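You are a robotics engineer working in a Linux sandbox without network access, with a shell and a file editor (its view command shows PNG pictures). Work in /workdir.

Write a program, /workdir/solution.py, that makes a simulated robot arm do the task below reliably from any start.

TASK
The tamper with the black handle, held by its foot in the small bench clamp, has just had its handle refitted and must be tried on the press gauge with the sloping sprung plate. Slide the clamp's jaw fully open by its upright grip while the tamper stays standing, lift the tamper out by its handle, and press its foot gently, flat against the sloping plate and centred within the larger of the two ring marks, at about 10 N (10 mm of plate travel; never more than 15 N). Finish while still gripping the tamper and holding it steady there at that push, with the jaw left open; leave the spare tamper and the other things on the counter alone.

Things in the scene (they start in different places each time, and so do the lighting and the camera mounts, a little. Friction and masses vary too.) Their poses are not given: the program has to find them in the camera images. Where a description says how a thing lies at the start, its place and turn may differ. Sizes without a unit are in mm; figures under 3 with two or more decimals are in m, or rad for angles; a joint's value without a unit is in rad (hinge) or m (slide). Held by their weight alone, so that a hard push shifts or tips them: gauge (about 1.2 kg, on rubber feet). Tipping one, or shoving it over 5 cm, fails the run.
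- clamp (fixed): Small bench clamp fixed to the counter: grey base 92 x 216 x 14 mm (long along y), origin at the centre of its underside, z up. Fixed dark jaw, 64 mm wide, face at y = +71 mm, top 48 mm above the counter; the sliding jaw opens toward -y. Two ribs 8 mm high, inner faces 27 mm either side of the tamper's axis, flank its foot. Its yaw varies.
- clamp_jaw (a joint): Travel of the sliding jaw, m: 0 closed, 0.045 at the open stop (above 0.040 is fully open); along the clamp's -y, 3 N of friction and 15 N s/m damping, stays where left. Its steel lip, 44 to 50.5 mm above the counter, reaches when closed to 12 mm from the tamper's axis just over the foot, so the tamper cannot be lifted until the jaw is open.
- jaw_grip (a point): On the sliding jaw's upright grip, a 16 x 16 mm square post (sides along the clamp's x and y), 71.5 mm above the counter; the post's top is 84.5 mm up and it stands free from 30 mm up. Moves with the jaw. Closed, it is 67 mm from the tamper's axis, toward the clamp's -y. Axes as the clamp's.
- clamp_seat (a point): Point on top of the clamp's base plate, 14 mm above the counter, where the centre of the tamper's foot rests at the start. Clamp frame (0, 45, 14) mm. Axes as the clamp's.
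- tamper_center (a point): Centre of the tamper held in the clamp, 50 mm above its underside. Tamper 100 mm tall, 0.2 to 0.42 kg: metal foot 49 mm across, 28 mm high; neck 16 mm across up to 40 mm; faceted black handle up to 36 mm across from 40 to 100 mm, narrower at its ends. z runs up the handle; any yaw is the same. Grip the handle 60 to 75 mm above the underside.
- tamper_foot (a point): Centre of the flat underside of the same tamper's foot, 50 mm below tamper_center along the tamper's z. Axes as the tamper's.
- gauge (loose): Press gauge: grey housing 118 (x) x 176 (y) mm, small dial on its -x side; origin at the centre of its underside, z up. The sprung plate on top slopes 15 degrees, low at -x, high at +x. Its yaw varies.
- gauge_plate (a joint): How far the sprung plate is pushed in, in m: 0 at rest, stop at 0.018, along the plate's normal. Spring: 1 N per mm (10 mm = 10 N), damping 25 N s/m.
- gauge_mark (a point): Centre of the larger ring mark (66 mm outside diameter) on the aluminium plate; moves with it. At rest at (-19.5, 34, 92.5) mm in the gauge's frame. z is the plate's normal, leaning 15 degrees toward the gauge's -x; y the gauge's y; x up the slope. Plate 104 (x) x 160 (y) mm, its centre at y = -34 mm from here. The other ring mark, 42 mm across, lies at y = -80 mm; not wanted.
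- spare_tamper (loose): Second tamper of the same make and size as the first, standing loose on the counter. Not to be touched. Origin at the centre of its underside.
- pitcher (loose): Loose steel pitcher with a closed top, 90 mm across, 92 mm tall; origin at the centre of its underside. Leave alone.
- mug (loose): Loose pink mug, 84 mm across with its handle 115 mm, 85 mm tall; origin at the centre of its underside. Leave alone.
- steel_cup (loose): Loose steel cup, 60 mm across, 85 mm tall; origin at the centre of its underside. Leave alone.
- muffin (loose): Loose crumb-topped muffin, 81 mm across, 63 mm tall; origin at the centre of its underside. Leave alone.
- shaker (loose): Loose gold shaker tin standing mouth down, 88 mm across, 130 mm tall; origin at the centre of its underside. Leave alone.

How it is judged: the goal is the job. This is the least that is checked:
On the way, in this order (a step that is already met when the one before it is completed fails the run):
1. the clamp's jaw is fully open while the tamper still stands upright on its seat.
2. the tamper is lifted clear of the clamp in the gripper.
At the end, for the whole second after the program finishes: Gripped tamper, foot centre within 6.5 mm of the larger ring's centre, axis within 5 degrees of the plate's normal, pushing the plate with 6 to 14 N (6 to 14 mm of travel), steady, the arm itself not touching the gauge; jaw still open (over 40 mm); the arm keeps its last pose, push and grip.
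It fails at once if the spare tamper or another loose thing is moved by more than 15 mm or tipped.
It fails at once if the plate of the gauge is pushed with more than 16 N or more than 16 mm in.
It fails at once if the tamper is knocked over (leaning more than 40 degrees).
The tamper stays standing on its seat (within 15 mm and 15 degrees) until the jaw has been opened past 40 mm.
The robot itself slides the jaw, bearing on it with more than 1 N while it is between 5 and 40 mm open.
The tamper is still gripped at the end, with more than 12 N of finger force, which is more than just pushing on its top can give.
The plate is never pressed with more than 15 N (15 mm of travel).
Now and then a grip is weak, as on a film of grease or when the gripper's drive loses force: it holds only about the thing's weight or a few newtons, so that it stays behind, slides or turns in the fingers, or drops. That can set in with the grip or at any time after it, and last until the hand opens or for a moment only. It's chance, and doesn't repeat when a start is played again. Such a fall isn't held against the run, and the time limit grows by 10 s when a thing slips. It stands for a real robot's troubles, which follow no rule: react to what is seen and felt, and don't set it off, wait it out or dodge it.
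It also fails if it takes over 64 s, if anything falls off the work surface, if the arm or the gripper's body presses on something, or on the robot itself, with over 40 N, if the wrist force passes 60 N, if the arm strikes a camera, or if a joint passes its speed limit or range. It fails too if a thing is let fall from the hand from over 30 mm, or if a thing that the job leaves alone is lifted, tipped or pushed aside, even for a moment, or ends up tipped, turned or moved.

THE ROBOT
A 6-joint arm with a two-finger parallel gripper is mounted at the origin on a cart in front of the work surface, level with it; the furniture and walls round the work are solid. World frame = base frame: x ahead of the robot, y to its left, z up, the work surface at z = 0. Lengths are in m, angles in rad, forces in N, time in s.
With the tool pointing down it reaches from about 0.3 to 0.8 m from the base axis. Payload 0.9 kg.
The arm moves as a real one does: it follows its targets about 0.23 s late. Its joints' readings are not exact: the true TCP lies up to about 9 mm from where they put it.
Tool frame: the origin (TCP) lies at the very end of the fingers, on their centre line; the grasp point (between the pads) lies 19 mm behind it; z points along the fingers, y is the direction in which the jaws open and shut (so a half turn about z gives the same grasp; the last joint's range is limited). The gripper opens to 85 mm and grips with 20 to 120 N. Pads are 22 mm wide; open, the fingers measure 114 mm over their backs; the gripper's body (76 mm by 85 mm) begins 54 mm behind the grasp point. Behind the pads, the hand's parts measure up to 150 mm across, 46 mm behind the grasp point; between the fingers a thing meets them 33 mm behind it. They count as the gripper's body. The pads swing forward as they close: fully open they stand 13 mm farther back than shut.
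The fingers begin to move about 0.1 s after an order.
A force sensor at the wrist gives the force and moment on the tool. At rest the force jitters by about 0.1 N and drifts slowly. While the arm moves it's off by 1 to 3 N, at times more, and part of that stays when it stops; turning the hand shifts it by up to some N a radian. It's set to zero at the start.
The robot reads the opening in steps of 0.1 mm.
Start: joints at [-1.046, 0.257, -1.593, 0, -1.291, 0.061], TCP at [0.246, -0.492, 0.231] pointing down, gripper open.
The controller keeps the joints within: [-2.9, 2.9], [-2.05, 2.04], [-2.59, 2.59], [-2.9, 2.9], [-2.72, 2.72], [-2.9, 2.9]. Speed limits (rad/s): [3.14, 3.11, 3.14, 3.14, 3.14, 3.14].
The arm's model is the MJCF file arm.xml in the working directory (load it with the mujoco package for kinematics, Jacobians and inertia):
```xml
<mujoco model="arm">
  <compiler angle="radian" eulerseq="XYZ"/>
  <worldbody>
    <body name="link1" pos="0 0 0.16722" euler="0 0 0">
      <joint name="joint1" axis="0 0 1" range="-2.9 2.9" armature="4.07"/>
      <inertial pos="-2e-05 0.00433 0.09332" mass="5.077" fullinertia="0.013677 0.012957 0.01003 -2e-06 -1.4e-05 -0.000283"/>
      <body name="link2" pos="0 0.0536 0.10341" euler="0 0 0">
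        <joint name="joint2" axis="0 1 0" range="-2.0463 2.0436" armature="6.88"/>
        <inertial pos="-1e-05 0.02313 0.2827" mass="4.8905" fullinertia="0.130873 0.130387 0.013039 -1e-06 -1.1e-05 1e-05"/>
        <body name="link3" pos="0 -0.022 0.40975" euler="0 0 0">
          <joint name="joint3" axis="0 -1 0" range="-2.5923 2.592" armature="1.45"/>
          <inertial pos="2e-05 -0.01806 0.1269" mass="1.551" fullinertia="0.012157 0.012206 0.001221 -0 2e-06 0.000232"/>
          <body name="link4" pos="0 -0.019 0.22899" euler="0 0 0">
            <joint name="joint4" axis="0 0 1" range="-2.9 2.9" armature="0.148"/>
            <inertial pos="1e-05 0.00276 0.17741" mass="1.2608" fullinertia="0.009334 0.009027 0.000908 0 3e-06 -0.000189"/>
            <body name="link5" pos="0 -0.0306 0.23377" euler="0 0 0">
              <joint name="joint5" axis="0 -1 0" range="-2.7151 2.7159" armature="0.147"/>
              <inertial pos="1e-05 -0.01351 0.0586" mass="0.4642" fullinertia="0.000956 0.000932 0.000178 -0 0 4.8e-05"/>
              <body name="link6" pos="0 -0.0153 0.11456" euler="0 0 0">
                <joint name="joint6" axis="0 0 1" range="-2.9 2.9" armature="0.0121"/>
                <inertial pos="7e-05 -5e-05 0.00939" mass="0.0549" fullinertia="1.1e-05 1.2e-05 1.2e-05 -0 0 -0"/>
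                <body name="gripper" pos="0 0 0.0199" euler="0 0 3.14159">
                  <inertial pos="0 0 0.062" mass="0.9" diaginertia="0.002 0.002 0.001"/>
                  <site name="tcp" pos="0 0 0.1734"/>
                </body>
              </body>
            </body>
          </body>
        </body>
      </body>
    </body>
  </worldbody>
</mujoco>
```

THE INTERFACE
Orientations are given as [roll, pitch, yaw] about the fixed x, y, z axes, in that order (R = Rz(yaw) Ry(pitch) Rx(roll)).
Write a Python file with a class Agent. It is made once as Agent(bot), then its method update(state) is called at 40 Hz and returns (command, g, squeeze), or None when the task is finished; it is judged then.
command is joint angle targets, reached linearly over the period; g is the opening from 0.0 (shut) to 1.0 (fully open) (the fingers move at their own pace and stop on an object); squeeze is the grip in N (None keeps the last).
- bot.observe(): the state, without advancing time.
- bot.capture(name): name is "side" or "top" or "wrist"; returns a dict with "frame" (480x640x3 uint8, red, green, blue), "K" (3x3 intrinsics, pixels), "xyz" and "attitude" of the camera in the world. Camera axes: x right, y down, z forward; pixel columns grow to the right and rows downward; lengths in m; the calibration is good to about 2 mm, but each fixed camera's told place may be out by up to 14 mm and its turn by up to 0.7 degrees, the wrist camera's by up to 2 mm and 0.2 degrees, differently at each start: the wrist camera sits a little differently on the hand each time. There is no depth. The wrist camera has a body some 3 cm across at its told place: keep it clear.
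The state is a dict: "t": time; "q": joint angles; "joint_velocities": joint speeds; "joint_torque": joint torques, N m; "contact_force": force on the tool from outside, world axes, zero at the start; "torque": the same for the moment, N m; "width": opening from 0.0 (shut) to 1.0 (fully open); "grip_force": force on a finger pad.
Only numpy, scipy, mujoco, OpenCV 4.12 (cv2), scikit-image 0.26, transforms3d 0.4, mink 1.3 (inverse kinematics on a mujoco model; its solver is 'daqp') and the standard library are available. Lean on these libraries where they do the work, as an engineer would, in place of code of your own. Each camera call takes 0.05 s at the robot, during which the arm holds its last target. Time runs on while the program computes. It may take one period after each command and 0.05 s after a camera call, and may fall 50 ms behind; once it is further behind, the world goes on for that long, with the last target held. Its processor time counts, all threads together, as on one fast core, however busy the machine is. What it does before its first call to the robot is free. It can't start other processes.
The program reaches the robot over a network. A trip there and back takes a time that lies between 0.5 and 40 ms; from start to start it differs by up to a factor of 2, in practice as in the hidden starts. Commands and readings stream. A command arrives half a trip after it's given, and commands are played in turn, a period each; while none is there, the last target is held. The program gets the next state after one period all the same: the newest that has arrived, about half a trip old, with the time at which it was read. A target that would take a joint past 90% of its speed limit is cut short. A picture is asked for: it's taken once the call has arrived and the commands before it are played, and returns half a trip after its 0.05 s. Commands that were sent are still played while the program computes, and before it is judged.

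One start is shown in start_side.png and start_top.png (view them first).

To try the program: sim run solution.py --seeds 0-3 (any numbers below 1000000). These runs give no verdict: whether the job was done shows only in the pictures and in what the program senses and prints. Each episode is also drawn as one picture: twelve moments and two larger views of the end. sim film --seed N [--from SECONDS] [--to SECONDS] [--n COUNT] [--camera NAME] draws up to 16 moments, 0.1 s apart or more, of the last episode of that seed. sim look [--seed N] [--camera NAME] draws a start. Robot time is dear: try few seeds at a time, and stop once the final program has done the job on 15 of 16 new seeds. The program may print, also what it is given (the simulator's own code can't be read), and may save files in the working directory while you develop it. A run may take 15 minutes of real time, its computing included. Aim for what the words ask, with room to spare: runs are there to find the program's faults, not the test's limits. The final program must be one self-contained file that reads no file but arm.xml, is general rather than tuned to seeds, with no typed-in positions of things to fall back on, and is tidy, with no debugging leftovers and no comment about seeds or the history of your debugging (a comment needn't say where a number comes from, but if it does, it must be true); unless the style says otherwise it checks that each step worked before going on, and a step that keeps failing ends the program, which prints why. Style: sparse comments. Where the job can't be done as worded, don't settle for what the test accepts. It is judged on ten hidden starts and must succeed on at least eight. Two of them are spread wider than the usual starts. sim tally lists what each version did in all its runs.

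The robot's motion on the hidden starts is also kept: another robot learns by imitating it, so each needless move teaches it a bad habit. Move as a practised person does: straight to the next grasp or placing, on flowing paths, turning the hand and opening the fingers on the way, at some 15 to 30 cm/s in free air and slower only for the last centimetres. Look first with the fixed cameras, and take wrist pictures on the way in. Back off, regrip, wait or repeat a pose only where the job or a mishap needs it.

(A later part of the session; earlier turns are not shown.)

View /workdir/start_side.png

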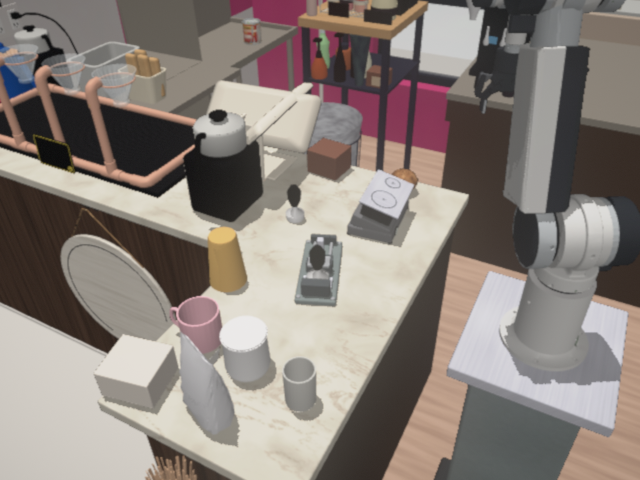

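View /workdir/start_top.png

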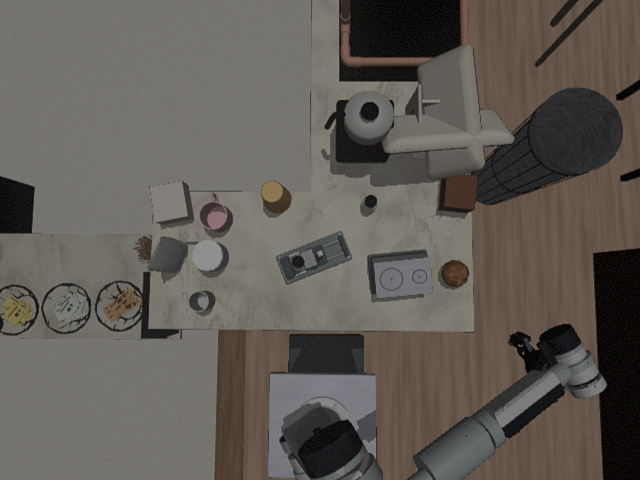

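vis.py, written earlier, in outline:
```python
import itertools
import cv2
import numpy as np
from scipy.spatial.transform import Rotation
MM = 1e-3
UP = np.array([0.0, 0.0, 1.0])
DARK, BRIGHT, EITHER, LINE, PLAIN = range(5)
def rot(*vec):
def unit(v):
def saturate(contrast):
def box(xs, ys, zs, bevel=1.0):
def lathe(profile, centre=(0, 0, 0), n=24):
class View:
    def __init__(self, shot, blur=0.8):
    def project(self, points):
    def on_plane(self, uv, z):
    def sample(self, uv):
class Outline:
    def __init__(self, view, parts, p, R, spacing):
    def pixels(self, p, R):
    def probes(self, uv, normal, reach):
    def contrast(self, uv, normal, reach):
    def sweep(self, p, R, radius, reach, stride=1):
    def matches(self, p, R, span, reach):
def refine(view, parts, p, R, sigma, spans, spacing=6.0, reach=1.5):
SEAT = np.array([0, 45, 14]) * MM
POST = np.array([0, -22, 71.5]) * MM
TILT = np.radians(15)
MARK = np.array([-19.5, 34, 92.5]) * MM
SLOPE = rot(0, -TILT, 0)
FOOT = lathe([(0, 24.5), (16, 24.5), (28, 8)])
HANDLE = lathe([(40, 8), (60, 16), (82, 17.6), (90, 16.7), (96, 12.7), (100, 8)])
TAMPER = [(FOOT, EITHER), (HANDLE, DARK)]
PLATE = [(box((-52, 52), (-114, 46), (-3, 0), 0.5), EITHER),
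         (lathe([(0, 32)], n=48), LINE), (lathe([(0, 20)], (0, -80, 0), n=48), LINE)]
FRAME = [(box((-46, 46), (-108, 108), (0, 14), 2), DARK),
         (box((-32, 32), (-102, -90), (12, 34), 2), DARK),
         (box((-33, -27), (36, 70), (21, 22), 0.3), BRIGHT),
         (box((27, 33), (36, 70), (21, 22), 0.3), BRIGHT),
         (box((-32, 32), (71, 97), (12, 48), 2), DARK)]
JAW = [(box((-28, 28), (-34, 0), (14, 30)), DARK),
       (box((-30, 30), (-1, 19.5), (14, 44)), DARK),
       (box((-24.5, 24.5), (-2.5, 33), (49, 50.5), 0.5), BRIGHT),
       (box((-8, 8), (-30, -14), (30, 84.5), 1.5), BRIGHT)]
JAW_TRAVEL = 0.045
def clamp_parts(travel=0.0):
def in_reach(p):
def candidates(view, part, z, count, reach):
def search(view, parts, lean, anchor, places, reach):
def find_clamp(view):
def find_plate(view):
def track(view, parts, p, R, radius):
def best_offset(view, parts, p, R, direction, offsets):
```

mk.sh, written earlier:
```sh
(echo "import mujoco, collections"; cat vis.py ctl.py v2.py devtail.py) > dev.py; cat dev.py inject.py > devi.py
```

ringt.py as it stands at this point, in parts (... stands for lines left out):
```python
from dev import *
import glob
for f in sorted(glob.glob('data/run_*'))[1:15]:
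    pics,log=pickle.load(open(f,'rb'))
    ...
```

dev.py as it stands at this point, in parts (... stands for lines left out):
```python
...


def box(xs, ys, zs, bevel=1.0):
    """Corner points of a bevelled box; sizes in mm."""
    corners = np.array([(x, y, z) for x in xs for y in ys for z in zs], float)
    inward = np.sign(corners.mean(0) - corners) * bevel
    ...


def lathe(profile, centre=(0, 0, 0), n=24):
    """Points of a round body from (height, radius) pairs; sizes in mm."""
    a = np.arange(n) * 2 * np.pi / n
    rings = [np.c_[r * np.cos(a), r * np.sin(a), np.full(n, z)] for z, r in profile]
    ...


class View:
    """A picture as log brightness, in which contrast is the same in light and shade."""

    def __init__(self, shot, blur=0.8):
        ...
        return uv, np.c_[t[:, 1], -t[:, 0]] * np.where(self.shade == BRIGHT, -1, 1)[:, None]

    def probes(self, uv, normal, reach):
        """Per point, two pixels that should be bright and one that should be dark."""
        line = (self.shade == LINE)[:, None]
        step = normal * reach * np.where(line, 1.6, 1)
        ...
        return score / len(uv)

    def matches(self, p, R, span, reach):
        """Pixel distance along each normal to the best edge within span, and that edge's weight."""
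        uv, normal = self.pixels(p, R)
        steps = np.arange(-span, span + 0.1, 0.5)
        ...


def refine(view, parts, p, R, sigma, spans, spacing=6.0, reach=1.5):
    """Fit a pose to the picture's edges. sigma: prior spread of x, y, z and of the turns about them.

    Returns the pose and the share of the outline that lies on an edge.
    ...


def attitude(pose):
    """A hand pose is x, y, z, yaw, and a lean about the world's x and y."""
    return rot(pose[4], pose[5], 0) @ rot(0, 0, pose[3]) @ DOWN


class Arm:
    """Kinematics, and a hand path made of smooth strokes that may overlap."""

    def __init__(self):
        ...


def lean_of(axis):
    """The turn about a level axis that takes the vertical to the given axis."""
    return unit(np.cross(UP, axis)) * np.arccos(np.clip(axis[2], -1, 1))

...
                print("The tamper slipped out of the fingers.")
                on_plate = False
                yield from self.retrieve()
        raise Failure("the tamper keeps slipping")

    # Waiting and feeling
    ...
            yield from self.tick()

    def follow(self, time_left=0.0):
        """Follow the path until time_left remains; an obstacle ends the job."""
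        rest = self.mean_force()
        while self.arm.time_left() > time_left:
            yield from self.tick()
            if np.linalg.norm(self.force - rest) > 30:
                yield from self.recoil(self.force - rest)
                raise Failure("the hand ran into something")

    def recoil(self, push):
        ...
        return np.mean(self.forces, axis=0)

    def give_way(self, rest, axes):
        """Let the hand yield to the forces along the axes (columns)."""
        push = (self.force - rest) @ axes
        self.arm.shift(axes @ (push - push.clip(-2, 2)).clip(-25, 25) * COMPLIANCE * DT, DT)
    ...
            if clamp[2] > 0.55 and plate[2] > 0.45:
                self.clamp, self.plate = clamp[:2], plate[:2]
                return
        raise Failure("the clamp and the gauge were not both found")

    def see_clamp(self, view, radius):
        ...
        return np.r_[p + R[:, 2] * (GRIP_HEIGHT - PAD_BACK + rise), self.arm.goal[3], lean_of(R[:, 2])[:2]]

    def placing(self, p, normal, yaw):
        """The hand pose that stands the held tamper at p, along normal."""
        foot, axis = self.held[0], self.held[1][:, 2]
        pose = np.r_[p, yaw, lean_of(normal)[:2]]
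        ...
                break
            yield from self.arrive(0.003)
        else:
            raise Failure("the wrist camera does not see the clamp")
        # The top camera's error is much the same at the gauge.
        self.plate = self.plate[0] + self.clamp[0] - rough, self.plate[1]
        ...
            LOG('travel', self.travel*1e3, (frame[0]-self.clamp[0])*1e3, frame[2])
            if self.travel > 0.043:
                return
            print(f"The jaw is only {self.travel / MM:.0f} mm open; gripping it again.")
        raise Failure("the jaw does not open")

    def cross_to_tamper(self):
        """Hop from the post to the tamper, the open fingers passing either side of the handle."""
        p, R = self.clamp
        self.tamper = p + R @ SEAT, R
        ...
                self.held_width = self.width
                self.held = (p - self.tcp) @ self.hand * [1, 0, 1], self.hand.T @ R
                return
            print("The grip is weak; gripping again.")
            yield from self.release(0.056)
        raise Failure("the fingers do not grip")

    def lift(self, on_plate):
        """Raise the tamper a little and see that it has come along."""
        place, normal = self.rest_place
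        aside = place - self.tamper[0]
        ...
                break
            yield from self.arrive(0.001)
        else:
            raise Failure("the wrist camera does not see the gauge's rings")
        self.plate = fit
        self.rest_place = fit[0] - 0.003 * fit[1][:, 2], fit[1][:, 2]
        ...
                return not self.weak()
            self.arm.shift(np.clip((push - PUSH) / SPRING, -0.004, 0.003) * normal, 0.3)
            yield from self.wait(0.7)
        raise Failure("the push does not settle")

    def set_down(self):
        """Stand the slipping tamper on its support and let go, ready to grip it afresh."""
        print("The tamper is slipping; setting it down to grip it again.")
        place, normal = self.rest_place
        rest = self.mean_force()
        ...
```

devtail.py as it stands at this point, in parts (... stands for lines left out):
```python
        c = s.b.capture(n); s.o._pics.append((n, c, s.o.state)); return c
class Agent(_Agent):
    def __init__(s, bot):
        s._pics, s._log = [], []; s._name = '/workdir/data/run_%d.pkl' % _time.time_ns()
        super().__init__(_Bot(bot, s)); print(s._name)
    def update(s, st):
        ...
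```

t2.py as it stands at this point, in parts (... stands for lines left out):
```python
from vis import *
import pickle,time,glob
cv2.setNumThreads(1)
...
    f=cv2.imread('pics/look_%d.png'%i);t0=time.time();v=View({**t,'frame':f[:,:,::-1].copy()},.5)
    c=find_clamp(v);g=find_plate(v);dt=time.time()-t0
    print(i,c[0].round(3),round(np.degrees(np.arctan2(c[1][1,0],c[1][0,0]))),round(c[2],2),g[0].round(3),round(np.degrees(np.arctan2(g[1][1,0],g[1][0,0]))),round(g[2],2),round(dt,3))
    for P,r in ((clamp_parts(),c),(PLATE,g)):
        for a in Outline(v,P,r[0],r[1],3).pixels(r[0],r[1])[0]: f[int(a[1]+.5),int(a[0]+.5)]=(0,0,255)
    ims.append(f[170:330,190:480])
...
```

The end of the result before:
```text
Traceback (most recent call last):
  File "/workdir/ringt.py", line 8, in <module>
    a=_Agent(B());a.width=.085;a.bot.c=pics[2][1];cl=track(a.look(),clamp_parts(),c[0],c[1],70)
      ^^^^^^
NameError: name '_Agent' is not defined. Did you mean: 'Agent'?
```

```bash
cd /workdir; sed -i 's/^import glob/import glob\nfrom dev import _Agent/' ringt.py; python ringt.py
```

```text
[-2.1  7.1  1.3] q0.89 g9.00/0.00 | [-0.9  0.3  1.8] q0.98 g-0.25/-0.29 | [-0.1  0.2 -8.3] q1.00 g-0.31/-0.33 | [ 0.   0.  -2.3] q1.00 g-0.28/-0.33
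[-0.8  2.3  1. ] q0.97 g9.00/0.01 | [-0.8 -0.3  1.3] q0.99 g-0.27/-0.25 | [ 0.1  0.2 -8.7] q0.99 g-0.29/-0.20 | [ 0.   0.  -2.2] q0.99 g-0.26/-0.20
[-1.  -0.8  0.6] q1.00 g-0.07/-0.80 | [-0.1 -0.3  0.9] q1.00 g-0.30/-0.18 | [ 0.1  0.2 -9.7] q1.00 g-0.31/-0.16
[ 2.8 -5.9  0.2] q0.95 g-0.02/-0.95 | [-0.1 -0.5  0.9] q1.00 g-0.28/-0.12 | [ 0.1  0.2 -9.8] q1.00 g-0.36/-0.13
[-9.5  6.2  2.4] q0.90 g-0.42/0.00 | [2.3 0.4 1.4] q0.98 g-0.22/-0.32 | [-0.2  0.2 -9.7] q1.00 g-0.26/-0.33
[-0.9  0.3  0.3] q0.98 g9.00/0.00 | [-0.5  0.4  1.7] q0.97 g-0.31/-0.13 | [ 0.   0.2 -9.3] q1.00 g-0.35/-0.12
[ 0.5 -1.   2.3] q1.00 g-0.10/-0.37 | [-0.1 -0.2  0.3] q1.00 g-0.28/-0.18 | [ 0.   0.1 -9.8] q1.00 g-0.36/-0.19
[ 3.9 -1.3  1.3] q0.95 g-0.02/-0.97 | [-0.2  0.6  0.5] q1.00 g-0.30/-0.21 | [ 0.2  0.3 -9.3] q0.99 g-0.39/-0.17
[-2.8  3.1  1. ] q1.00 g9.00/0.00 | [-0.7 -0.3  1.6] q1.00 g-0.28/-0.18 | [ 0.1  0.2 -9.6] q0.99 g-0.33/-0.15
[-0.4 -2.   1.7] q1.00 g-0.09/-0.48 | [-0.5 -0.1  1.2] q1.00 g-0.23/-0.08 | [  0.1   0.2 -10. ] q0.99 g-0.26/-0.08
[ 0.2 -5.6  1.5] q0.54 g-0.07/9.00 | [-0.6  1.9  1. ] q1.00 g-0.29/-0.18 | [-0.2 -0.1 -0.8] q1.00 g-0.33/-0.16 | [ 0.3  0.4 -8.6] q0.99 g-0.39/-0.16 | [ 0.  0. -2.] q0.99 g-0.40/-0.16
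[ 2.7 -1.9  0.5] q0.96 g-0.00/-0.91 | [-0.1 -0.5  0.8] q1.00 g-0.31/-0.16 | [  0.    0.2 -10. ] q1.00 g-0.36/-0.19

[-2.   7.1  1.4] q0.93 g-2.18/0.00 | [-1.   0.3  2.1] q0.99 g-0.23/-0.27 | [ -0.1   0.2 -10.8] q1.00 g-0.25/-0.28
```

```bash
cd /workdir; sed -i 's/((32,20),)/((31.75,19.75),)/' ringt.py; python ringt.py | head -6; cat > solution.py <<'E'
"""Open the bench clamp, lift the tamper out and press it on the gauge's large ring with 10 N.

Things are found by fitting the outlines of simple models to pictures: roughly from above,
then closely with the wrist camera, whose fits share the arm's own position error.
"""
import collections
import itertools

import cv2
import mujoco
import numpy as np
from scipy.spatial.transform import Rotation

MM = 1e-3
DT = 0.025
UP = np.array([0.0, 0.0, 1.0])
DOWN = np.diag([1.0, -1.0, -1.0])

OPENING = 0.085
PAD_BACK = 0.019
GRIP_HEIGHT = 0.069
POST_SQUEEZE, TAMPER_SQUEEZE, FULL_SQUEEZE = 25.0, 70.0, 120.0
CRUISE = 0.28
CARRY_HEIGHT = 0.14
COMPLIANCE = 0.2 * MM  # m/s per N
JAW_TRAVEL = 0.045
SPRING, PUSH = 1000.0, 10.0
ARM_GIVE = 0.7 * MM  # how far the arm stays short of its target under the push


class Failure(Exception):
    """A step has failed for good."""


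class Dropped(Exception):
    """The tamper is no longer between the fingers."""


# ---------------------------------------------------------------- geometry

def rot(*vector):
    return cv2.Rodrigues(np.array(vector, float))[0]


def unit(v):
    return v / np.maximum(np.linalg.norm(v, axis=-1, keepdims=True), 1e-12)


def bearing(v):
    return np.arctan2(v[1], v[0])


def lean_of(axis):
    """The turn about a level axis that takes the vertical to the given axis."""
    return unit(np.cross(UP, axis)) * np.arccos(np.clip(axis[2], -1, 1))


def attitude(pose):
    """A hand pose is x, y, z, yaw, and a lean about the world's x and y."""
    return rot(pose[4], pose[5], 0) @ rot(0, 0, pose[3]) @ DOWN


def box(xs, ys, zs, bevel=1.0):
    """Corner points of a bevelled box; sizes in mm."""
    corners = np.array(list(itertools.product(xs, ys, zs)), float)
    inward = np.sign(corners.mean(0) - corners) * bevel
    return np.vstack([corners + inward * keep for keep in 1 - np.eye(3)]) * MM


def lathe(profile, centre=(0, 0, 0), n=24):
    """Points of a round body from (height, radius) pairs; sizes in mm."""
    a = np.arange(n) * 2 * np.pi / n
    rings = [np.c_[r * np.cos(a), r * np.sin(a), np.full(n, z)] for z, r in profile]
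    return (np.vstack(rings) + centre) * MM


# A model is a list of convex parts, farthest first, each with its look against its surroundings.
DARK, BRIGHT, EITHER, LINE, PLAIN = range(5)

FOOT = lathe([(0, 24.5), (16, 24.5), (28, 8)])
HANDLE = lathe([(40, 8), (60, 16), (82, 17.6), (90, 16.7), (96, 12.7), (100, 8)])
TAMPER = [(FOOT, EITHER), (HANDLE, DARK)]
HANDLE_MIDDLE = 75 * MM * UP
LYING = rot(0, np.radians(96), 0)

SEAT = np.array([0, 45, 14]) * MM
POST = np.array([0, -22, 71.5]) * MM
FRAME = [(box((-46, 46), (-108, 108), (0, 14), 2), DARK),
         (box((-32, 32), (-102, -90), (12, 34), 2), DARK),
         (box((-33, -27), (36, 70), (21, 22), 0.3), BRIGHT),
         (box((27, 33), (36, 70), (21, 22), 0.3), BRIGHT),
         (box((-32, 32), (71, 97), (12, 48), 2), DARK)]
JAW = [(box((-28, 28), (-34, 0), (14, 30)), DARK),
       (box((-30, 30), (-1, 19.5), (14, 44)), DARK),
       (box((-24.5, 24.5), (-2.5, 33), (49, 50.5), 0.5), BRIGHT),
       (box((-8, 8), (-30, -14), (30, 84.5), 1.5), BRIGHT)]
CLAMP = FRAME + [(FOOT + SEAT, PLAIN)] + JAW + [(HANDLE + SEAT, DARK)]

# The plate's frame is that of the large ring.
MARK = np.array([-19.5, 34, 92.5]) * MM
SLOPE = rot(0, -np.radians(15), 0)
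RINGS = [(lathe([(0, 31.75)], n=48), LINE), (lathe([(0, 19.75)], (0, -80, 0), n=48), LINE)]
PLATE = [(box((-52, 52), (-114, 46), (-3, 0), 0.5), EITHER)] + RINGS
HOUSING = box((-59, 59), (-88, 88), (0, 45))

# Spheres (x, y, z, radius) in the tool frame that cover the half-open hand, the camera and the wrist.
HAND = np.array([(0, side * y, z, r) for side in (-1, 1) for y, z, r in ((33, -12, 11), (38, -38, 14), (48, -68, 22))]
                + [(0, 0, -105, 45), (0, 0, -160, 45), (0, 0, -230, 50), (0, 0, -308, 60), (65, -13, -143, 25)]) * MM


# ---------------------------------------------------------------- vision

def saturate(contrast):
    return contrast / (np.abs(contrast) + 0.15)


class View:
    """A picture as log brightness, in which contrast is the same in light and shade."""

    def __init__(self, shot, blur=0.8):
        self.K = np.asarray(shot["K"], float)
        self.p = np.asarray(shot["xyz"], float)
        self.R = Rotation.from_euler("xyz", shot["attitude"]).as_matrix()
        grey = cv2.cvtColor(shot["frame"], cv2.COLOR_RGB2GRAY).astype(np.float32)
        self.log = cv2.log(cv2.GaussianBlur(grey, (0, 0), blur) + 10)
        self.hidden = np.zeros(grey.shape, np.uint8)

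    def project(self, points):
        h = (points - self.p) @ (self.K @ self.R.T).T
        return h[..., :2] / np.maximum(h[..., 2:], 1e-3)

    def on_plane(self, uv, z):
        ray = self.R @ np.linalg.solve(self.K, [uv[0], uv[1], 1.0])
        return self.p + ray * (z - self.p[2]) / ray[2]

    def sample(self, uv):
        flat = uv.reshape(-1, uv.shape[-2], 2).astype(np.float32)
        values = cv2.remap(self.log, flat, None, cv2.INTER_LINEAR, borderMode=cv2.BORDER_REPLICATE)
        return values.reshape(uv.shape[:-1])


class WristView(View):
    """A wrist picture, with the hand's pose at that moment and the fingers masked out."""

    PLACE = np.array([64.92, -12.88, -142.71]) * MM
    TURN = rot(0, -0.2664, 0) @ rot(0, 0, np.pi / 2)

    def __init__(self, shot, width):
        super().__init__(shot)
        self.hand = self.R @ self.TURN.T
        self.tcp = self.p - self.hand @ self.PLACE
        gap = max(int(width * 1700) - 8, 0)
        self.hidden[290:, :365 - gap] = self.hidden[290:, 365 + gap:] = self.hidden[438:] = 255


class Outline:
    """The visible contour points of a model at a pose."""

    def __init__(self, view, parts, p, R, spacing):
        self.view = view
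        cover = view.hidden.copy()
        found = []
        for index, (points, shade) in enumerate(parts, 1):
            uv = view.project(p + points @ R.T).clip(-4000, 4000)
            hull = cv2.convexHull(uv.astype(np.float32), returnPoints=False)[:, 0]
            if shade != LINE:
                cv2.fillConvexPoly(cover, np.round(uv[hull]).astype(np.int32), index)
            if shade == PLAIN:
                continue
            loop = np.r_[hull, hull[0]]
            along = np.r_[0, np.cumsum(np.linalg.norm(np.diff(uv[loop], axis=0), axis=1))]
            at = np.arange(spacing / 2, along[-1], spacing)
            side = np.searchsorted(along, at) - 1
            edge = np.diff(points[loop], axis=0)[side]
            share = (at - along[side]) / (along[side + 1] - along[side])
            found.append(np.c_[points[loop[side]] + share[:, None] * edge, unit(edge),
                               np.full(len(at), shade), np.full(len(at), index)])
        rows = np.vstack(found)
        cover = cv2.dilate(cover | view.hidden, np.ones((3, 3), np.uint8))
        height, width = cover.shape
        u, v = np.round(view.project(p + rows[:, :3] @ R.T)).astype(int).T
        seen = (u > 3) & (u < width - 4) & (v > 3) & (v < height - 4)
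        seen &= cover[v.clip(0, height - 1), u.clip(0, width - 1)] <= rows[:, 7]
        self.points, self.tangents, self.shade = rows[seen, :3], rows[seen, 3:6], rows[seen, 6]
        self.usable = seen.sum() >= 12

    def pixels(self, p, R):
        """Pixel positions, and normals that point to the brighter side; p and R may be stacks."""
        turn = np.swapaxes(R, -1, -2)
        uv = self.view.project(p + self.points @ turn)
        t = unit(self.view.project(p + (self.points + MM * self.tangents) @ turn) - uv)
        return uv, t[..., ::-1] * [1, -1] * np.where(self.shade == BRIGHT, -1, 1)[:, None]

    def probes(self, uv, normal, reach):
        """Per point, two pixels that should be bright and one that should be dark."""
        line = (self.shade == LINE)[:, None]
        step = normal * reach * np.where(line, 1.6, 1)
        return uv + step, uv + np.where(line, -step, step), uv - np.where(line, 0, step)

    def contrast(self, uv, normal, reach):
        a, b, dark = (self.view.sample(x) for x in self.probes(uv, normal, reach))
        contrast = np.minimum(a, b) - dark
        return np.where(self.shade == EITHER, 0.7 * np.abs(contrast), contrast)

    def score(self, p, R, reach):
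        return saturate(self.contrast(*self.pixels(p, R), reach)).mean(-1)

    def sweep(self, p, R, radius, reach, stride=1):
        """The score for every shift of the outline in the picture, up to radius pixels."""
        margin, size = radius + int(2 * reach) + 2, 2 * radius + 1
        smooth = cv2.blur(self.view.log, (2 * stride - 1,) * 2)
        image = cv2.copyMakeBorder(smooth, margin, margin, margin, margin, cv2.BORDER_REPLICATE)
        corners = np.round(np.stack(self.probes(*self.pixels(p, R), reach), 1)).astype(int) + margin - radius
        total = 0
        for trio, shade in zip(corners, self.shade):
            a, b, dark = (image[v:v + size:stride, u:u + size:stride] for u, v in trio)
            contrast = np.minimum(a, b) - dark
            total = total + saturate(0.7 * np.abs(contrast) if shade == EITHER else contrast)
        return total / len(corners)

    def matches(self, p, R, span, reach):
        """Pixel distance along each normal to the best edge within span, and that edge's weight."""
        uv, normal = self.pixels(p, R)
        steps = np.arange(-span, span + 0.1, 0.5)
        response = self.contrast(uv + steps[:, None, None] * normal, normal, reach)
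        inner = response[1:-1]
        peak = (inner >= response[:-2]) & (inner > response[2:]) & (inner > 0.04)
        merit = peak * np.minimum(inner, 0.25) * np.exp(-(steps[1:-1, None] / span) ** 2)
        best, column = merit.argmax(0) + 1, np.arange(len(uv))
        before, top, after = (response[best + k, column] for k in (-1, 0, 1))
        fraction = 0.5 * (before - after) / np.minimum(before - 2 * top + after, -1e-6)
        weight = np.where(merit.max(0) > 0, np.minimum(top / 0.15, 1), 0)
        return uv, normal, steps[best] + 0.5 * fraction.clip(-1, 1), weight


# quality is the share of the outline that lies on an edge in the picture.
Fit = collections.namedtuple("Fit", "p R quality")


def refine(view, parts, p, R, sigma, spans, spacing=6.0, reach=1.5):
    """Fit a pose to the picture's edges. sigma: prior spread of x, y, z and of the turns about them."""
    moved, stiffness = np.zeros(6), np.diag(1 / np.square(sigma))
    axes = np.eye(3)[:, None]
    for span in spans:
        outline = Outline(view, parts, p, R, spacing)
        if not outline.usable:
            return Fit(p, R, 0.0)
        uv, normal, gap, weight = outline.matches(p, R, span, reach)
        lever = outline.points @ R.T
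        nudges = np.concatenate([np.broadcast_to(axes, (3,) + lever.shape), np.cross(axes, lever)])
        J = ((view.project(p + lever + 1e-5 * nudges) - uv) * normal).sum(-1).T / 1e-5
        step = np.zeros(6)
        for scale in (span, span / 2, span / 3, span / 4):
            w = weight / (1 + ((gap - J @ step) / scale) ** 2) ** 2
            step = np.linalg.solve((J.T * w) @ J + stiffness, (J.T * w) @ gap - stiffness @ moved)
        p, R, moved = p + step[:3], rot(*step[3:]) @ R, moved + step
    return Fit(p, R, float(np.mean((np.abs(gap - J @ step) < 1.2) * weight)))


def track(view, parts, p, R, radius, sigma=(0.02, 0.02, 0.01, 0.003, 0.003, 0.05), spacing=6.0, reach=1.5):
    """Fit a pose whose place in the picture is known to within radius pixels."""
    outline = Outline(view, parts, p, R, 2 * spacing)
    if not outline.usable:
        return Fit(p, R, 0.0)
    score = outline.sweep(p, R, radius, 3.0, 2)
    row, col = np.unravel_index(score.argmax(), score.shape)
    centre = p + R @ outline.points.mean(0)
    p = p + view.on_plane(view.project(centre) + 2 * np.array([col, row]) - radius, centre[2]) - centre
    return refine(view, parts, p, R, sigma, (8, 4, 2), spacing, reach)


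def best_offset(view, parts, p, R, direction, offsets):
    """The offset along a direction at which a model matches the picture best."""
    outline = Outline(view, parts, p, R, 5.0)
    if not outline.usable:
        return offsets[0]
    return offsets[outline.score(p + offsets[:, None, None] * direction, R, 2.0).argmax()]


def peaks(view, score, corner, z, count):
    """The places at height z, within the arm's reach, of a score map's highest peaks."""
    rows, cols = np.nonzero((score == cv2.dilate(score, np.ones((9, 9)))) & (score > 0.1))
    places = (view.on_plane(corner + (cols[i], rows[i]), z) for i in np.argsort(-score[rows, cols]))
    return list(itertools.islice((p for p in places if p[0] > 0.2 and 0.28 < np.hypot(*p[:2]) < 0.82), count))


def search(view, parts, lean, round_part, anchor, z, reach):
    """Find a thing from above: places where its round part (at anchor, z high) shows, then its yaw."""
    radius, centre = 220, view.on_plane(view.K[:2, 2], z)
    score = Outline(view, [round_part], centre, np.eye(3), 2.0).sweep(centre, np.eye(3), radius, reach)
    outline = Outline(view, parts, centre - lean @ anchor, lean, 2.5)
    turns = Rotation.from_euler("z", np.arange(0, 360, 3)[:, None], degrees=True).as_matrix() @ lean
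    guesses = []
    for place in peaks(view, score, view.K[:2, 2] - radius, z, 10):
        origins = place - turns @ anchor
        scores = outline.score(origins[:, None], turns, reach)
        guesses.append((scores.max(), origins[scores.argmax()], turns[scores.argmax()]))
    guesses.sort(key=lambda guess: -guess[0])
    level = (0.02, 0.02, 1e-5, 1e-5, 1e-5, 0.1)
    fits = [refine(view, parts, p, R, level, (3, 2, 2), 2.5, 1.0) for _, p, R in guesses[:3]]
    return max(fits, key=lambda fit: fit.quality, default=Fit(centre, lean, 0.0))


def find_clamp(view):
    knob = SEAT + 85 * MM * UP
    return search(view, CLAMP, np.eye(3), (lathe([(0, 17.5)]), DARK), knob, knob[2], 1.5)


def find_plate(view):
    return search(view, PLATE, SLOPE, RINGS[0], np.zeros(3), MARK[2], 1.3)


# ---------------------------------------------------------------- motion

class Arm:
    """Kinematics, and a hand path made of smooth strokes that may overlap."""

    def __init__(self):
        self.model = mujoco.MjModel.from_xml_path("arm.xml")
        self.data = mujoco.MjData(self.model)
        self.low, self.high = (self.model.jnt_range + [0.03, -0.03]).T

    def start(self, q):
        self.q = np.array(q, float)
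        p, R = self.fk(q)
        self.pose = np.r_[p, bearing(R[:, 0]), 0, 0]
        self.halt()

    def fk(self, q):
        self.data.qpos[:] = q
        mujoco.mj_kinematics(self.model, self.data)
        return self.data.site_xpos[0].copy(), self.data.site_xmat[0].reshape(3, 3).copy()

    def ik(self, pose, q):
        wanted, J = attitude(pose), np.zeros((6, 6))
        for _ in range(2):
            p, R = self.fk(q)
            mujoco.mj_comPos(self.model, self.data)
            mujoco.mj_jacSite(self.model, self.data, J[:3], J[3:], 0)
            error = np.r_[pose[:3] - p, cv2.Rodrigues(wanted @ R.T)[0].ravel()]
            q = q + J.T @ np.linalg.solve(J @ J.T + 1e-5 * np.eye(6), error)
        return q

    def can_follow(self, *poses):
        """Whether straight moves through the poses stay within the joints' ranges and away from singularities."""
        q = self.q
        for a, b in itertools.pairwise((self.pose,) + poses):
            for pose in np.linspace(a, b, 2 + int(10 * self.time_for(b - a)))[1:]:
                before, q = q, self.ik(pose, q)
                if np.abs(q - before).max() > 0.22 or abs(q[2]) < 0.3 or np.any((q < self.low) | (q > self.high)):
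                    return False
        return True

    @staticmethod
    def time_for(change, speed=CRUISE):
        cruise = max(np.linalg.norm(change[:3]) / speed, np.linalg.norm(change[3:]) / (4.3 * speed))
        return cruise + np.clip(cruise, 0.3, 0.4)

    def shift(self, change, duration, delay=0.0):
        change = np.r_[change, np.zeros(6 - len(change))]
        self.goal = self.goal + change
        self.strokes.append([change, duration, -delay])

    def move(self, goal, speed=CRUISE, duration=None):
        self.shift(goal - self.goal, duration or self.time_for(goal - self.goal, speed))

    def halt(self):
        self.strokes, self.goal = [], self.pose.copy()

    def time_left(self):
        return max((duration - age for _, duration, age in self.strokes), default=0.0)

    @staticmethod
    def progress(t, duration):
        """Share of a stroke done at time t: steady speed between two cosine ramps."""
        ramp, t = min(0.4, duration / 2), min(max(t, 0.0), duration)

        def lost(s):
            return (s + ramp / np.pi * np.sin(np.pi * s / ramp)) / 2

        return (t - lost(min(t, ramp)) - lost(ramp) + lost(min(duration - t, ramp))) / (duration - ramp)

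    def step(self):
        self.pose = self.goal.copy()
        for stroke in self.strokes:
            stroke[2] += DT
            self.pose -= stroke[0] * (1 - self.progress(stroke[2], stroke[1]))
        self.strokes = [stroke for stroke in self.strokes if stroke[2] < stroke[1]]
        change = self.ik(self.pose, self.q) - self.q
        self.q = np.clip(self.q + change / max(1, np.abs(change).max() / (2.5 * DT)), self.low, self.high)
        return self.q


# ---------------------------------------------------------------- the job

class Agent:
    """The steps are generators that yield once a control period."""

    def __init__(self, bot):
        cv2.setNumThreads(1)
        self.bot, self.arm = bot, Arm()
        self.opening, self.squeeze = OPENING, POST_SQUEEZE
        self.forces, self.grips = collections.deque(maxlen=8), collections.deque(maxlen=8)
        self.travel = 0.0
        self.held = None  # the tamper's pose in the tool frame
        self.job = self.run()

    def update(self, state):
        self.state = state
        self.tcp, self.hand = self.arm.fk(state["q"])
        self.width = state["width"] * OPENING
        self.force = np.array(state["contact_force"], float)
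        self.forces.append(self.force)
        self.grips.append(state["grip_force"])
        try:
            next(self.job)
        except StopIteration:
            return None
        except Failure as reason:
            print("Stopped:", reason)
            return None
        return self.arm.step(), self.opening / OPENING, self.squeeze

    def run(self):
        self.arm.start(self.state["q"])
        self.home = self.arm.pose.copy()
        self.survey()
        yield from self.approach_clamp()
        yield from self.open_jaw()
        self.cross_to_tamper()
        dropped = on_plate = False
        for _ in range(6):
            try:
                if dropped:
                    yield from self.retrieve()
                    dropped = on_plate = False
                yield from self.grip_tamper()
                if (yield from self.lift(on_plate)):
                    if not on_plate:
                        yield from self.carry()
                    on_plate = True
                    if (yield from self.line_up()) and (yield from self.press()):
                        return
                print("The tamper is slipping; setting it down to grip it again.")
                yield from self.set_down()
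            except Dropped:
                print("The tamper is out of the fingers; looking for it.")
                dropped = True
        raise Failure("the tamper keeps slipping")

    # Waiting and feeling

    def mean_force(self):
        return np.mean(self.forces, axis=0)

    def weak(self):
        return max(self.grips) < 0.4 * TAMPER_SQUEEZE

    def tick(self):
        yield
        if self.held is not None and self.width < 0.026:
            raise Dropped

    def wait(self, seconds):
        for _ in range(round(seconds / DT)):
            yield from self.tick()

    def stop_at(self, place):
        self.arm.halt()
        self.arm.shift(place - self.arm.goal[:3], 0.15)

    def follow(self, time_left=0.0):
        """Follow the path until time_left remains; an obstacle ends the job."""
        while self.arm.time_left() > time_left:
            yield from self.tick()
            jolt = self.force - self.forces[0]
            if np.linalg.norm(jolt) > 20 and np.linalg.norm(self.force) > 30:
                self.stop_at(self.tcp + 0.004 * unit(jolt))
                yield from self.wait(0.4)
                raise Failure("the hand ran into something")

    def arrive(self, tolerance):
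        yield from self.follow()
        for _ in range(20):
            if np.linalg.norm(self.tcp - self.arm.goal[:3]) < tolerance:
                break
            yield from self.tick()

    def touch_down(self, goal, normal):
        """Move slowly to goal, stopping early on contact."""
        rest = self.mean_force()
        self.arm.move(goal, 0.06)
        for _ in range(round((self.arm.time_left() + 0.35) / DT)):
            yield
            if (self.force - rest) @ normal > 7:
                self.stop_at(self.tcp)
                break

    def give_way(self, rest, axes):
        """Let the hand yield to the forces along the axes (columns)."""
        push = (self.force - rest) @ axes
        self.arm.shift(axes @ (push - push.clip(-2, 2)).clip(-25, 25) * COMPLIANCE * DT, DT)

    def close(self, squeeze):
        """Close the fingers, yielding to what they meet. Returns the force felt before."""
        rest, steady = self.mean_force(), 0
        self.opening, self.squeeze = 0.0, squeeze
        for step in range(60):
            before = self.width
            yield
            self.give_way(rest, np.eye(3))
            steady = steady + 1 if step > 8 and abs(self.width - before) < 0.2 * MM else 0
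            if steady >= 3:
                break
        return rest

    def release(self, opening, enough=None):
        self.held, self.opening = None, opening
        for _ in range(40):
            yield
            if self.width > (enough or opening - 0.004):
                break

    # Looking

    def look(self):
        return WristView(self.bot.capture("wrist"), self.width)

    def survey(self):
        for _ in range(3):
            self.overview = View(self.bot.capture("top"), 0.5)
            self.clamp, self.plate = find_clamp(self.overview), find_plate(self.overview)
            if self.clamp.quality > 0.55 and self.plate.quality > 0.45:
                return
        raise Failure("the clamp and the gauge were not both found")

    def see_clamp(self, radius):
        fit = track(self.look(), CLAMP, self.clamp.p, self.clamp.R, radius)
        if fit.quality > 0.45:
            self.clamp = fit
        return fit.quality > 0.45

    def see_jaw(self):
        view = self.look()
        fit = refine(view, FRAME[:2], self.clamp.p, self.clamp.R, (0.002, 0.002, 0.002, 1e-3, 1e-3, 0.01), (6, 3, 2))
        if fit.quality > 0.45:
            self.clamp = fit
        p, R, _ = self.clamp
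        short = best_offset(view, JAW, p - JAW_TRAVEL * R[:, 1], R, R[:, 1], np.arange(45, -2.1, -0.5) * MM)
        self.travel = JAW_TRAVEL - short

    def see_plate(self, view, radius, depth=0.0):
        p, R = self.plate.p - depth * self.plate.R[:, 2], self.plate.R
        foot, turn = view.tcp + view.hand @ self.held[0], view.hand @ self.held[1]
        in_front = [((foot + points @ turn.T - p) @ R, PLAIN) for points, _ in TAMPER]
        return track(view, RINGS + in_front, p, R, radius, spacing=4.0, reach=2.5)

    def still_held(self, view):
        """Update the tamper's pose in the hand; false if it has slid or turned, or the grip is weak."""
        p, R = view.tcp + view.hand @ self.held[0], view.hand @ self.held[1]
        slid = p + R[:, 2] * best_offset(view, TAMPER[1:], p, R, R[:, 2], np.arange(-40, 10) * MM)
        fit = refine(view, TAMPER[1:], slid, R, [0.004] * 3 + [1e-4] * 3, (10, 6, 3), 4.0)
        firm = np.linalg.norm(fit.p - p) < 0.005 and fit.quality > 0.5
        if not firm:
            self.squeeze = FULL_SQUEEZE
        if fit.quality < 0.6:
            turned = refine(view, TAMPER, slid, R, [0.008] * 3 + [0.15] * 3, (20, 12, 6, 3), 4.0)
            fit = fit if firm else turned
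        if fit.quality > 0.35:
            self.held = (fit.p - view.tcp) @ view.hand, view.hand.T @ fit.R
        return firm and not self.weak()

    # Hand poses

    def yaw_along(self, direction):
        """The yaw nearest the present one that puts the pads parallel to direction."""
        now = self.arm.goal[3]
        return now + (bearing(direction) - now + np.pi / 2) % np.pi - np.pi / 2

    def over_post(self, rise=0.0):
        p, R, _ = self.clamp
        place, yaw = p + R @ (POST - [0, self.travel, PAD_BACK - rise]), self.yaw_along(R[:, 1])
        wrist = bearing(place) - yaw
        return np.r_[place, yaw + np.pi * np.sign(wrist) * (abs(wrist) > 2.8), 0, 0]

    def around_handle(self, rise=0.0):
        p, axis = self.stand
        return np.r_[p + axis * (GRIP_HEIGHT - PAD_BACK + rise), self.arm.goal[3], lean_of(axis)[:2]]

    def placing(self, p, normal, yaw):
        """The hand pose that stands the held tamper at p, along normal."""
        foot, axis = self.held[0], self.held[1][:, 2]
        pose = np.r_[p, yaw, lean_of(normal)[:2]]
        for _ in range(12):
            pose[4:] += np.cross(attitude(pose) @ axis, normal)[:2]
        pose[:3] -= attitude(pose) @ foot
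        return pose

    def over_mark(self, gap):
        p, R, _ = self.plate
        yaw = np.clip(self.yaw_along(R[:, 1]), bearing(p) - 2.6, bearing(p) + 2.6)
        return self.placing(p + gap * R[:, 2], R[:, 2], yaw)

    # The steps

    def approach_clamp(self):
        rough = self.clamp.p
        self.arm.move(self.over_post(0.1))
        yield from self.follow(0.15)
        for _ in range(3):
            if self.see_clamp(70):
                break
            yield from self.arrive(0.002)
        else:
            raise Failure("the wrist camera does not see the clamp")
        # The top camera's error is much the same all over the counter.
        self.top_error = self.clamp.p - rough
        self.plate = self.plate._replace(p=self.plate.p + self.top_error)
        self.arm.move(self.over_post(0.1), duration=0.45)
        self.arm.shift(-0.1 * UP, 0.85)
        yield from self.follow(0.5)
        self.see_clamp(10)

    def open_jaw(self):
        for _ in range(4):
            self.opening = 0.045
            self.arm.move(self.over_post(), 0.15)
            yield from self.arrive(0.004)
            rest = yield from self.close(POST_SQUEEZE)
            if 0.012 < self.width < 0.021:
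                yield from self.slide_jaw(rest)
            yield from self.release(0.066, 0.036)
            self.see_jaw()
            if self.travel > 0.043:
                return
            print(f"The jaw is only {self.travel / MM:.0f} mm open; gripping it again.")
        raise Failure("the jaw does not open")

    def slide_jaw(self, rest):
        """Draw the post back until the stop is felt or the fingers lose it."""
        back, start, way = -self.clamp.R[:, 1], self.tcp, JAW_TRAVEL - self.travel
        self.arm.shift((way + 0.003) * back, 0.4 + way / 0.09)
        trail = collections.deque([0.0], maxlen=4)
        for _ in range(70):
            yield
            self.give_way(rest, self.clamp.R[:, ::2])
            moved, drag = (self.tcp - start) @ back, (rest - self.force) @ back
            stalled = moved - trail[0] < 0.3 * MM and moved > way - 0.5 * MM
            trail.append(moved)
            at_stop = stalled or (drag > 8 and moved > way - 0.002)
            if at_stop or moved > way + 0.002 or drag > 25 or self.width < 0.012:
                break
        self.arm.halt()
        self.arm.shift(min((self.tcp - self.arm.goal[:3]) @ back, 0) * back, 0.15)

    def cross_to_tamper(self):
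        """Hop from the post to the tamper, the open fingers passing either side of the handle."""
        p, R, _ = self.clamp
        self.stand = p + R @ SEAT, R[:, 2]
        self.sidestep = -0.003 * R[:, 1]  # away from the fixed jaw
        self.arm.move(self.around_handle(), duration=0.9)
        self.arm.shift(0.02 * UP, 0.4)
        self.arm.shift(-0.02 * UP, 0.45, 0.45)

    def grip_tamper(self):
        for _ in range(3):
            self.arm.move(self.around_handle(), 0.12)
            yield from self.arrive(0.004)
            yield from self.close(TAMPER_SQUEEZE)
            if not 0.029 < self.width < 0.042:
                raise Dropped
            if not self.weak():
                p, axis = self.stand
                self.held = (p - self.tcp) @ self.hand * [1, 0, 1], self.hand.T @ rot(*lean_of(axis))
                return
            print("The grip is weak; gripping again.")
            yield from self.release(0.052)
        raise Failure("the fingers do not grip")

    def lift(self, on_plate):
        """Raise the tamper a little and see that it has come along."""
        p, axis = self.stand
        self.arm.shift((0.018 if on_plate else 0.03) * axis + self.sidestep, 0.55)
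        yield from self.wait(0.5)
        return self.still_held(self.look())

    def carry(self):
        self.sidestep = np.zeros(3)
        foot = self.arm.goal[:3] + attitude(self.arm.goal) @ self.held[0]
        self.arm.shift(max(CARRY_HEIGHT - foot[2], 0) * UP, 0.7)
        yield from self.follow(0.33)
        self.arm.move(self.over_mark(0.045))
        yield from self.follow(0.05)

    def line_up(self):
        """Come down to just above the large ring, centring on the way; false if the tamper has slipped."""
        view = self.look()
        firm, fit = self.still_held(view), self.see_plate(view, 44)
        if fit.quality > 0.4:
            self.plate = fit
        self.arm.move(self.over_mark(0.018 if fit.quality > 0.4 else 0.03), duration=0.45)
        yield from self.follow(0.05)
        for _ in range(3):
            view = self.look()
            firm, fit = self.still_held(view) and firm, self.see_plate(view, 44)
            if fit.quality > 0.65:
                break
            yield from self.wait(0.3)
        else:
            raise Failure("the wrist camera does not see the gauge's rings")
        self.plate = fit
        self.stand = fit.p - 0.003 * fit.R[:, 2], fit.R[:, 2]  # the plate sinks under the tamper's weight
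        change = self.over_mark(0.012) - self.arm.goal
        self.arm.shift(change, 0.45)
        if np.linalg.norm(change[:3]) > 0.012 or not firm:
            yield from self.follow()
        return firm

    def press(self):
        """Push the plate in by feel, then check travel and centring by eye; false if the tamper has slipped."""
        mark, normal = self.plate.p, self.plate.R[:, 2]
        rest, ordered, speed = self.mean_force(), -0.012, 0.0
        early = collections.deque([0.001], maxlen=10)  # by how much the plate is met sooner than expected
        for _ in range(120):
            depth = (mark - self.tcp - self.hand @ self.held[0]) @ normal
            push = (self.force - rest) @ normal
            if push > 3.5:
                early.append(push / SPRING - depth)
            elif depth < -0.005:
                rest = self.mean_force()
            to_go = min(PUSH / SPRING - np.mean(early), 0.014) + ARM_GIVE - ordered
            if abs(to_go) < 0.4 * MM and abs(ordered - ARM_GIVE - depth) < 0.5 * MM:
                break
            speed = np.clip(5 * to_go, -0.03, min(0.03, speed + 0.15 * DT))
            ordered += speed * DT
            self.arm.shift(-normal * speed * DT, DT)
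            yield from self.tick()
            if self.weak():
                return False
        for _ in range(4):
            felt, view = (self.mean_force() - rest) @ normal, self.look()
            if not self.still_held(view):
                return False
            fit = self.see_plate(view, 8, felt / SPRING)
            seen = SPRING * (mark - fit.p) @ normal if fit.quality > 0.65 else felt
            off_centre = np.linalg.norm(np.cross(mark - view.tcp - view.hand @ self.held[0], normal))
            if off_centre > 0.004:
                return False
            excess = (felt + seen) / 2 - PUSH
            if abs(excess) < 1.5:
                yield from self.wait(0.3)
                if self.weak():
                    return False
                print(f"Holding {(self.mean_force() - rest) @ normal:.1f} N, {off_centre / MM:.1f} mm off centre.")
                return True
            self.arm.shift(np.clip(excess / SPRING, -0.004, 0.003) * normal, 0.3)
            yield from self.wait(0.7)
        raise Failure("the push does not settle")

    # Mishaps

    def set_down(self):
        """Stand the tamper on its support and loosen the fingers, which keep it from sliding down the plate."""
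        p, axis = self.stand
        self.arm.halt()
        yield from self.touch_down(self.placing(p + self.sidestep, axis, self.arm.goal[3]), axis)
        yield from self.release(0.052)
        if axis[2] > 0.99:
            fit = track(self.look(), TAMPER[1:], p, rot(*lean_of(axis)), 24, (0.004, 0.004, 0.002, 1e-4, 1e-4, 1e-4))
            if fit.quality < 0.35:
                raise Dropped
            self.stand = np.r_[fit.p[:2], p[2]], axis

    def retrieve(self):
        """Find the dropped tamper, stand it up if it lies, and bring the open hand over it."""
        self.arm.halt()
        self.held, self.opening = None, 0.052
        self.arm.shift((self.home[2] - self.arm.goal[2]) * UP, 0.9)
        yield from self.follow(0.3)
        self.opening = OPENING
        self.arm.move(self.home)
        yield from self.arrive(0.003)
        # The black handle is what has darkened most since the first picture; failing that, it is back on its seat.
        view = View(self.bot.capture("top"), 0.5)
        darker = cv2.GaussianBlur(self.overview.log - view.log, (0, 0), 4)
        spots = [p + self.top_error for p in peaks(view, darker - 0.5, np.zeros(2), 0.04, 2)]
        for spot in spots + [self.clamp.p + self.clamp.R @ SEAT]:
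            fit = yield from self.inspect(spot)
            if fit.quality > 0.45:
                break
        else:
            raise Failure("the dropped tamper is nowhere to be seen")
        if fit.R[2, 2] < 0.8:
            fit = yield from self.inspect((yield from self.stand_up(fit)))
            if fit.quality < 0.45 or fit.R[2, 2] < 0.8:
                raise Dropped
        self.stand, self.sidestep = (fit.p, fit.R[:, 2]), np.zeros(3)
        above = self.around_handle(0.09)
        poses = [np.r_[self.around_handle()[:3], above[3] + turn, above[4:]] for turn in np.radians(range(-90, 91, 15))]
        above[3] = self.clearest(poses, lambda pose: abs(pose[3] - self.arm.goal[3]), 0.09)[3]
        self.opening = 0.06
        self.arm.move(above)
        yield from self.follow(0.15)

    def inspect(self, spot):
        """Look down on the handle near spot and fit the tamper, standing or lying."""
        yaw = np.clip(self.home[3], bearing(spot) - 2.0, bearing(spot) + 2.0)
        self.arm.move(np.r_[spot[:2] - 0.02 * np.array([np.cos(yaw), np.sin(yaw)]), 0.21, yaw, 0, 0])
        yield from self.arrive(0.002)
        view, (p, R, _) = self.look(), self.clamp
        on_clamp = np.all(np.abs((spot - p) @ R)[:2] < (0.046, 0.108))
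        counter = np.r_[spot[:2], p[2]]
        fits = [track(view, TAMPER, counter + on_clamp * SEAT[2] * UP, np.eye(3), 50,
                      (0.02, 0.02, 0.002, 0.03, 0.03, 0.03), 4.0)]
        for heading in np.radians(range(0, 360, 20)):
            R = rot(0, 0, heading) @ LYING
            fits.append(track(view, TAMPER, counter + 0.018 * UP - R @ HANDLE_MIDDLE, R, 50,
                              (0.03, 0.03, 0.004, 0.05, 0.05, 0.3), 4.0))
        return max(fits, key=lambda fit: fit.quality)

    def stand_up(self, tamper):
        """Grip the lying tamper aslant, swing it upright and stand it where it lay. Returns that place."""
        axis = tamper.R[:, 2]
        heading, grasp = unit(axis * [1, 1, 0]), tamper.p + 0.072 * axis + 0.004 * UP
        poses = []
        for slant, turn in itertools.product(np.radians((48, 40, 32, 24)), (-np.pi, 0, np.pi)):
            back = np.cos(slant) * UP + np.sin(slant) * heading
            poses.append(np.r_[grasp - PAD_BACK * back, self.yaw_along(heading) + turn, lean_of(back)[:2]])
        pick = self.clearest(poses, lambda pose: -3 * np.linalg.norm(pose[4:]) - heading @ attitude(pose)[:, 0], 0.14)
        self.opening = 0.06
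        self.arm.move(pick + np.r_[0.14 * UP, 0, 0, 0])
        yield from self.follow(0.1)
        self.arm.move(pick + np.r_[0.015 * UP, 0, 0, 0], 0.15)
        yield from self.follow()
        yield from self.touch_down(pick, UP)
        yield from self.close(TAMPER_SQUEEZE)
        if not 0.029 < self.width < 0.042:
            raise Dropped
        self.held = (tamper.p - self.tcp) @ self.hand * [1, 0, 1], self.hand.T @ tamper.R
        self.arm.shift(0.15 * UP, 1.1)
        yield from self.follow()

        places = [np.r_[(tamper.p + along * axis)[:2], self.clamp.p[2]] for along in (0.04, 0.08)]
        poses = [self.placing(place, UP, pick[3] + turn) for place in places for turn in np.radians(range(-180, 181, 20))]
        put = self.clearest(poses, lambda pose: 0.3 * abs(pose[3] - pick[3]), 0.11)
        self.arm.move(put + np.r_[0.11 * UP, 0, 0, 0], 0.2)
        yield from self.follow(0.1)
        self.arm.move(put + np.r_[0.015 * UP, 0, 0, 0], 0.15)
        yield from self.follow()
        yield from self.touch_down(put - np.r_[0.006 * UP, 0, 0, 0], UP)
        place = self.tcp + self.hand @ self.held[0]
        yield from self.release(0.07)
        self.arm.shift(0.04 * UP - 0.05 * self.hand[:, 2], 0.7)
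        self.arm.shift(0.08 * UP, 0.7, 0.35)
        yield from self.follow(0.1)
        self.opening = OPENING
        return place

    def clearance(self, pose):
        """The hand's least distance from the clamp and the gauge."""
        gauge_R = self.plate.R @ SLOPE.T
        solids = [(points, self.clamp.p, self.clamp.R) for points, _ in FRAME]
        solids += [(points - [0, self.travel, 0], self.clamp.p, self.clamp.R) for points, _ in JAW]
        solids += [(HOUSING, self.plate.p - gauge_R @ MARK, gauge_R),
                   (np.r_[PLATE[0][0], [-0.05 * UP]], self.plate.p, self.plate.R)]
        centres = pose[:3] + HAND[:, :3] @ attitude(pose).T
        gaps = []
        for points, p, R in solids:
            local = (centres - p) @ R
            gaps.append(np.linalg.norm(local - local.clip(points.min(0), points.max(0)), axis=1) - HAND[:, 3])
        return np.min(gaps)

    def clearest(self, poses, cost, rise):
        """The pose with the most room and least cost that the arm can come down to from rise above it."""
        lift = np.r_[rise * UP, 0, 0, 0]
        room = [min(self.clearance(pose + share * lift) for share in (0, 0.2, 0.4, 0.7)) for pose in poses]
        for i in np.argsort([cost(pose) - 100 * min(gap, 0.02) for pose, gap in zip(poses, room)]):
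            if room[i] > 0 and self.arm.can_follow(poses[i] + lift, poses[i]):
                return poses[i]
        raise Failure("the hand has no room to reach the dropped tamper")
E
cat > devtail.py <<'E'


import pickle, time as _time
np.set_printoptions(suppress=True, precision=1)
_Agent = Agent; _A = []
def LOG(*a): print('%.2f'%_A[-1].state['t'], *[round(float(x),2) if isinstance(x,(float,np.floating)) else x for x in a])
class _Bot:
    def __init__(s, bot, owner): s.b, s.o = bot, owner
    def observe(s): return s.b.observe()
    def capture(s, n):
        c = s.b.capture(n); s.o._pics.append((n, c, s.o.state)); return c
class Agent(_Agent):
    def __init__(s, bot):
        _A.append(s); s._pics, s._log = [], []; s._name = '/workdir/data/run_%d.pkl' % _time.time_ns()
        super().__init__(_Bot(bot, s)); print(s._name)
    def update(s, st):
        try: r = super().update(st)
        except Exception:
            pickle.dump((s._pics, s._log), open(s._name, 'wb')); raise
        s._log.append((st, s.arm.pose.copy(), s.tcp, s.hand, s.opening))
        if r is None or (st['t'] > 60 and len(s._log) % 100 == 0): pickle.dump((s._pics, s._log), open(s._name, 'wb'))
        return r
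    def see_jaw(s): super().see_jaw(); LOG('jaw', s.travel*1e3, s.clamp.p*1e3, s.clamp.quality)
    def see_plate(s, v, r, d=0.):
        f = super().see_plate(v, r, d); LOG('plate', (f.p-s.plate.p)@f.R*1e3, f.quality); return f
    def still_held(s, v):
        r = super().still_held(v); LOG('held', r, s.held[0]*1e3, s.held[1][:2,2]*57.3); return r
    def inspect(s, spot):
        f = yield from super().inspect(spot); LOG('inspect', spot*1e3, f.p*1e3, f.R[:,2]*100, f.quality); return f
    def clearest(s, *a):
        r = super().clearest(*a); LOG('clearest', r[:3]*1e3, r[3:]*57.3, s.clearance(r)*1e3); return r
E
echo 'cat solution.py devtail.py > dev.py; cat dev.py inject.py > devi.py' > mk.sh; sh mk.sh
cat > inject.json <<'E'
{"(566,-114)":["carry",1.05,0.4,"drive",4], "(523,96)":["carry",0.9,0.4,"drive",4], "(587,-10)":["press",0.9,null,"drive",1.5], "(553,104)":["carry",1.3,0.4,"drive",4]}
E
python t2.py >/dev/null; sed -i 's/^from vis import/from solution import/; s/clamp_parts()/CLAMP/' t2.py;  python t2.py | python -c "
import sys,re
for l in sys.stdin:
    a=re.findall(r'\] (-?\d+) ([\d.]+)',l)
    if float(a[0][1])<.85 or float(a[1][1])<.72 or abs(int(a[1][0]))>25: print(l,end='')"
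```

```text
[-1.8  6.5  4.3] q0.92 g9.00/0.01 | [-1.1  0.7 -0.3] q0.98 g0.11/0.09 | [-0.1  0.2 -8.4] q0.99 g0.11/0.09 | [ 0.   0.  -2.4] q0.99 g0.12/0.09
[-0.4  1.9  4. ] q0.97 g9.00/0.01 | [-1.  -0.  -0.7] q1.00 g0.12/0.12 | [ 0.1  0.2 -8.8] q0.99 g0.15/0.11 | [ 0.   0.  -2.2] q0.99 g0.16/0.12
[-0.7 -0.8  2. ] q1.00 g0.06/0.19 | [-0.4 -0.4  0.7] q1.00 g0.08/0.15 | [ 0.1  0.2 -9.9] q1.00 g0.10/0.16
[ 3.1 -6.   1.9] q1.00 g0.03/0.37 | [-0.4 -0.5  0.2] q1.00 g0.05/0.23 | [  0.2   0.2 -10. ] q1.00 g0.08/0.25
[-4.9  5.7  4.8] q0.90 g-1.04/-0.01 | [-2.3  0.7 -0.1] q1.00 g0.15/0.06 | [-0.2  0.2 -9.8] q1.00 g0.13/0.08
[-0.5 -0.1  3.3] q0.98 g9.00/0.01 | [-0.8  0.7 -0.1] q0.98 g0.11/0.18 | [-0.   0.2 -9.6] q0.99 g0.13/0.29
25 [ 0.544  0.102 -0.   ] -15 0.88 [ 0.455 -0.146  0.092] 17 0.69 0.124
47 [0.475 0.028 0.   ] -12 0.97 [ 0.59  -0.087  0.092] -7 0.71 0.139
```

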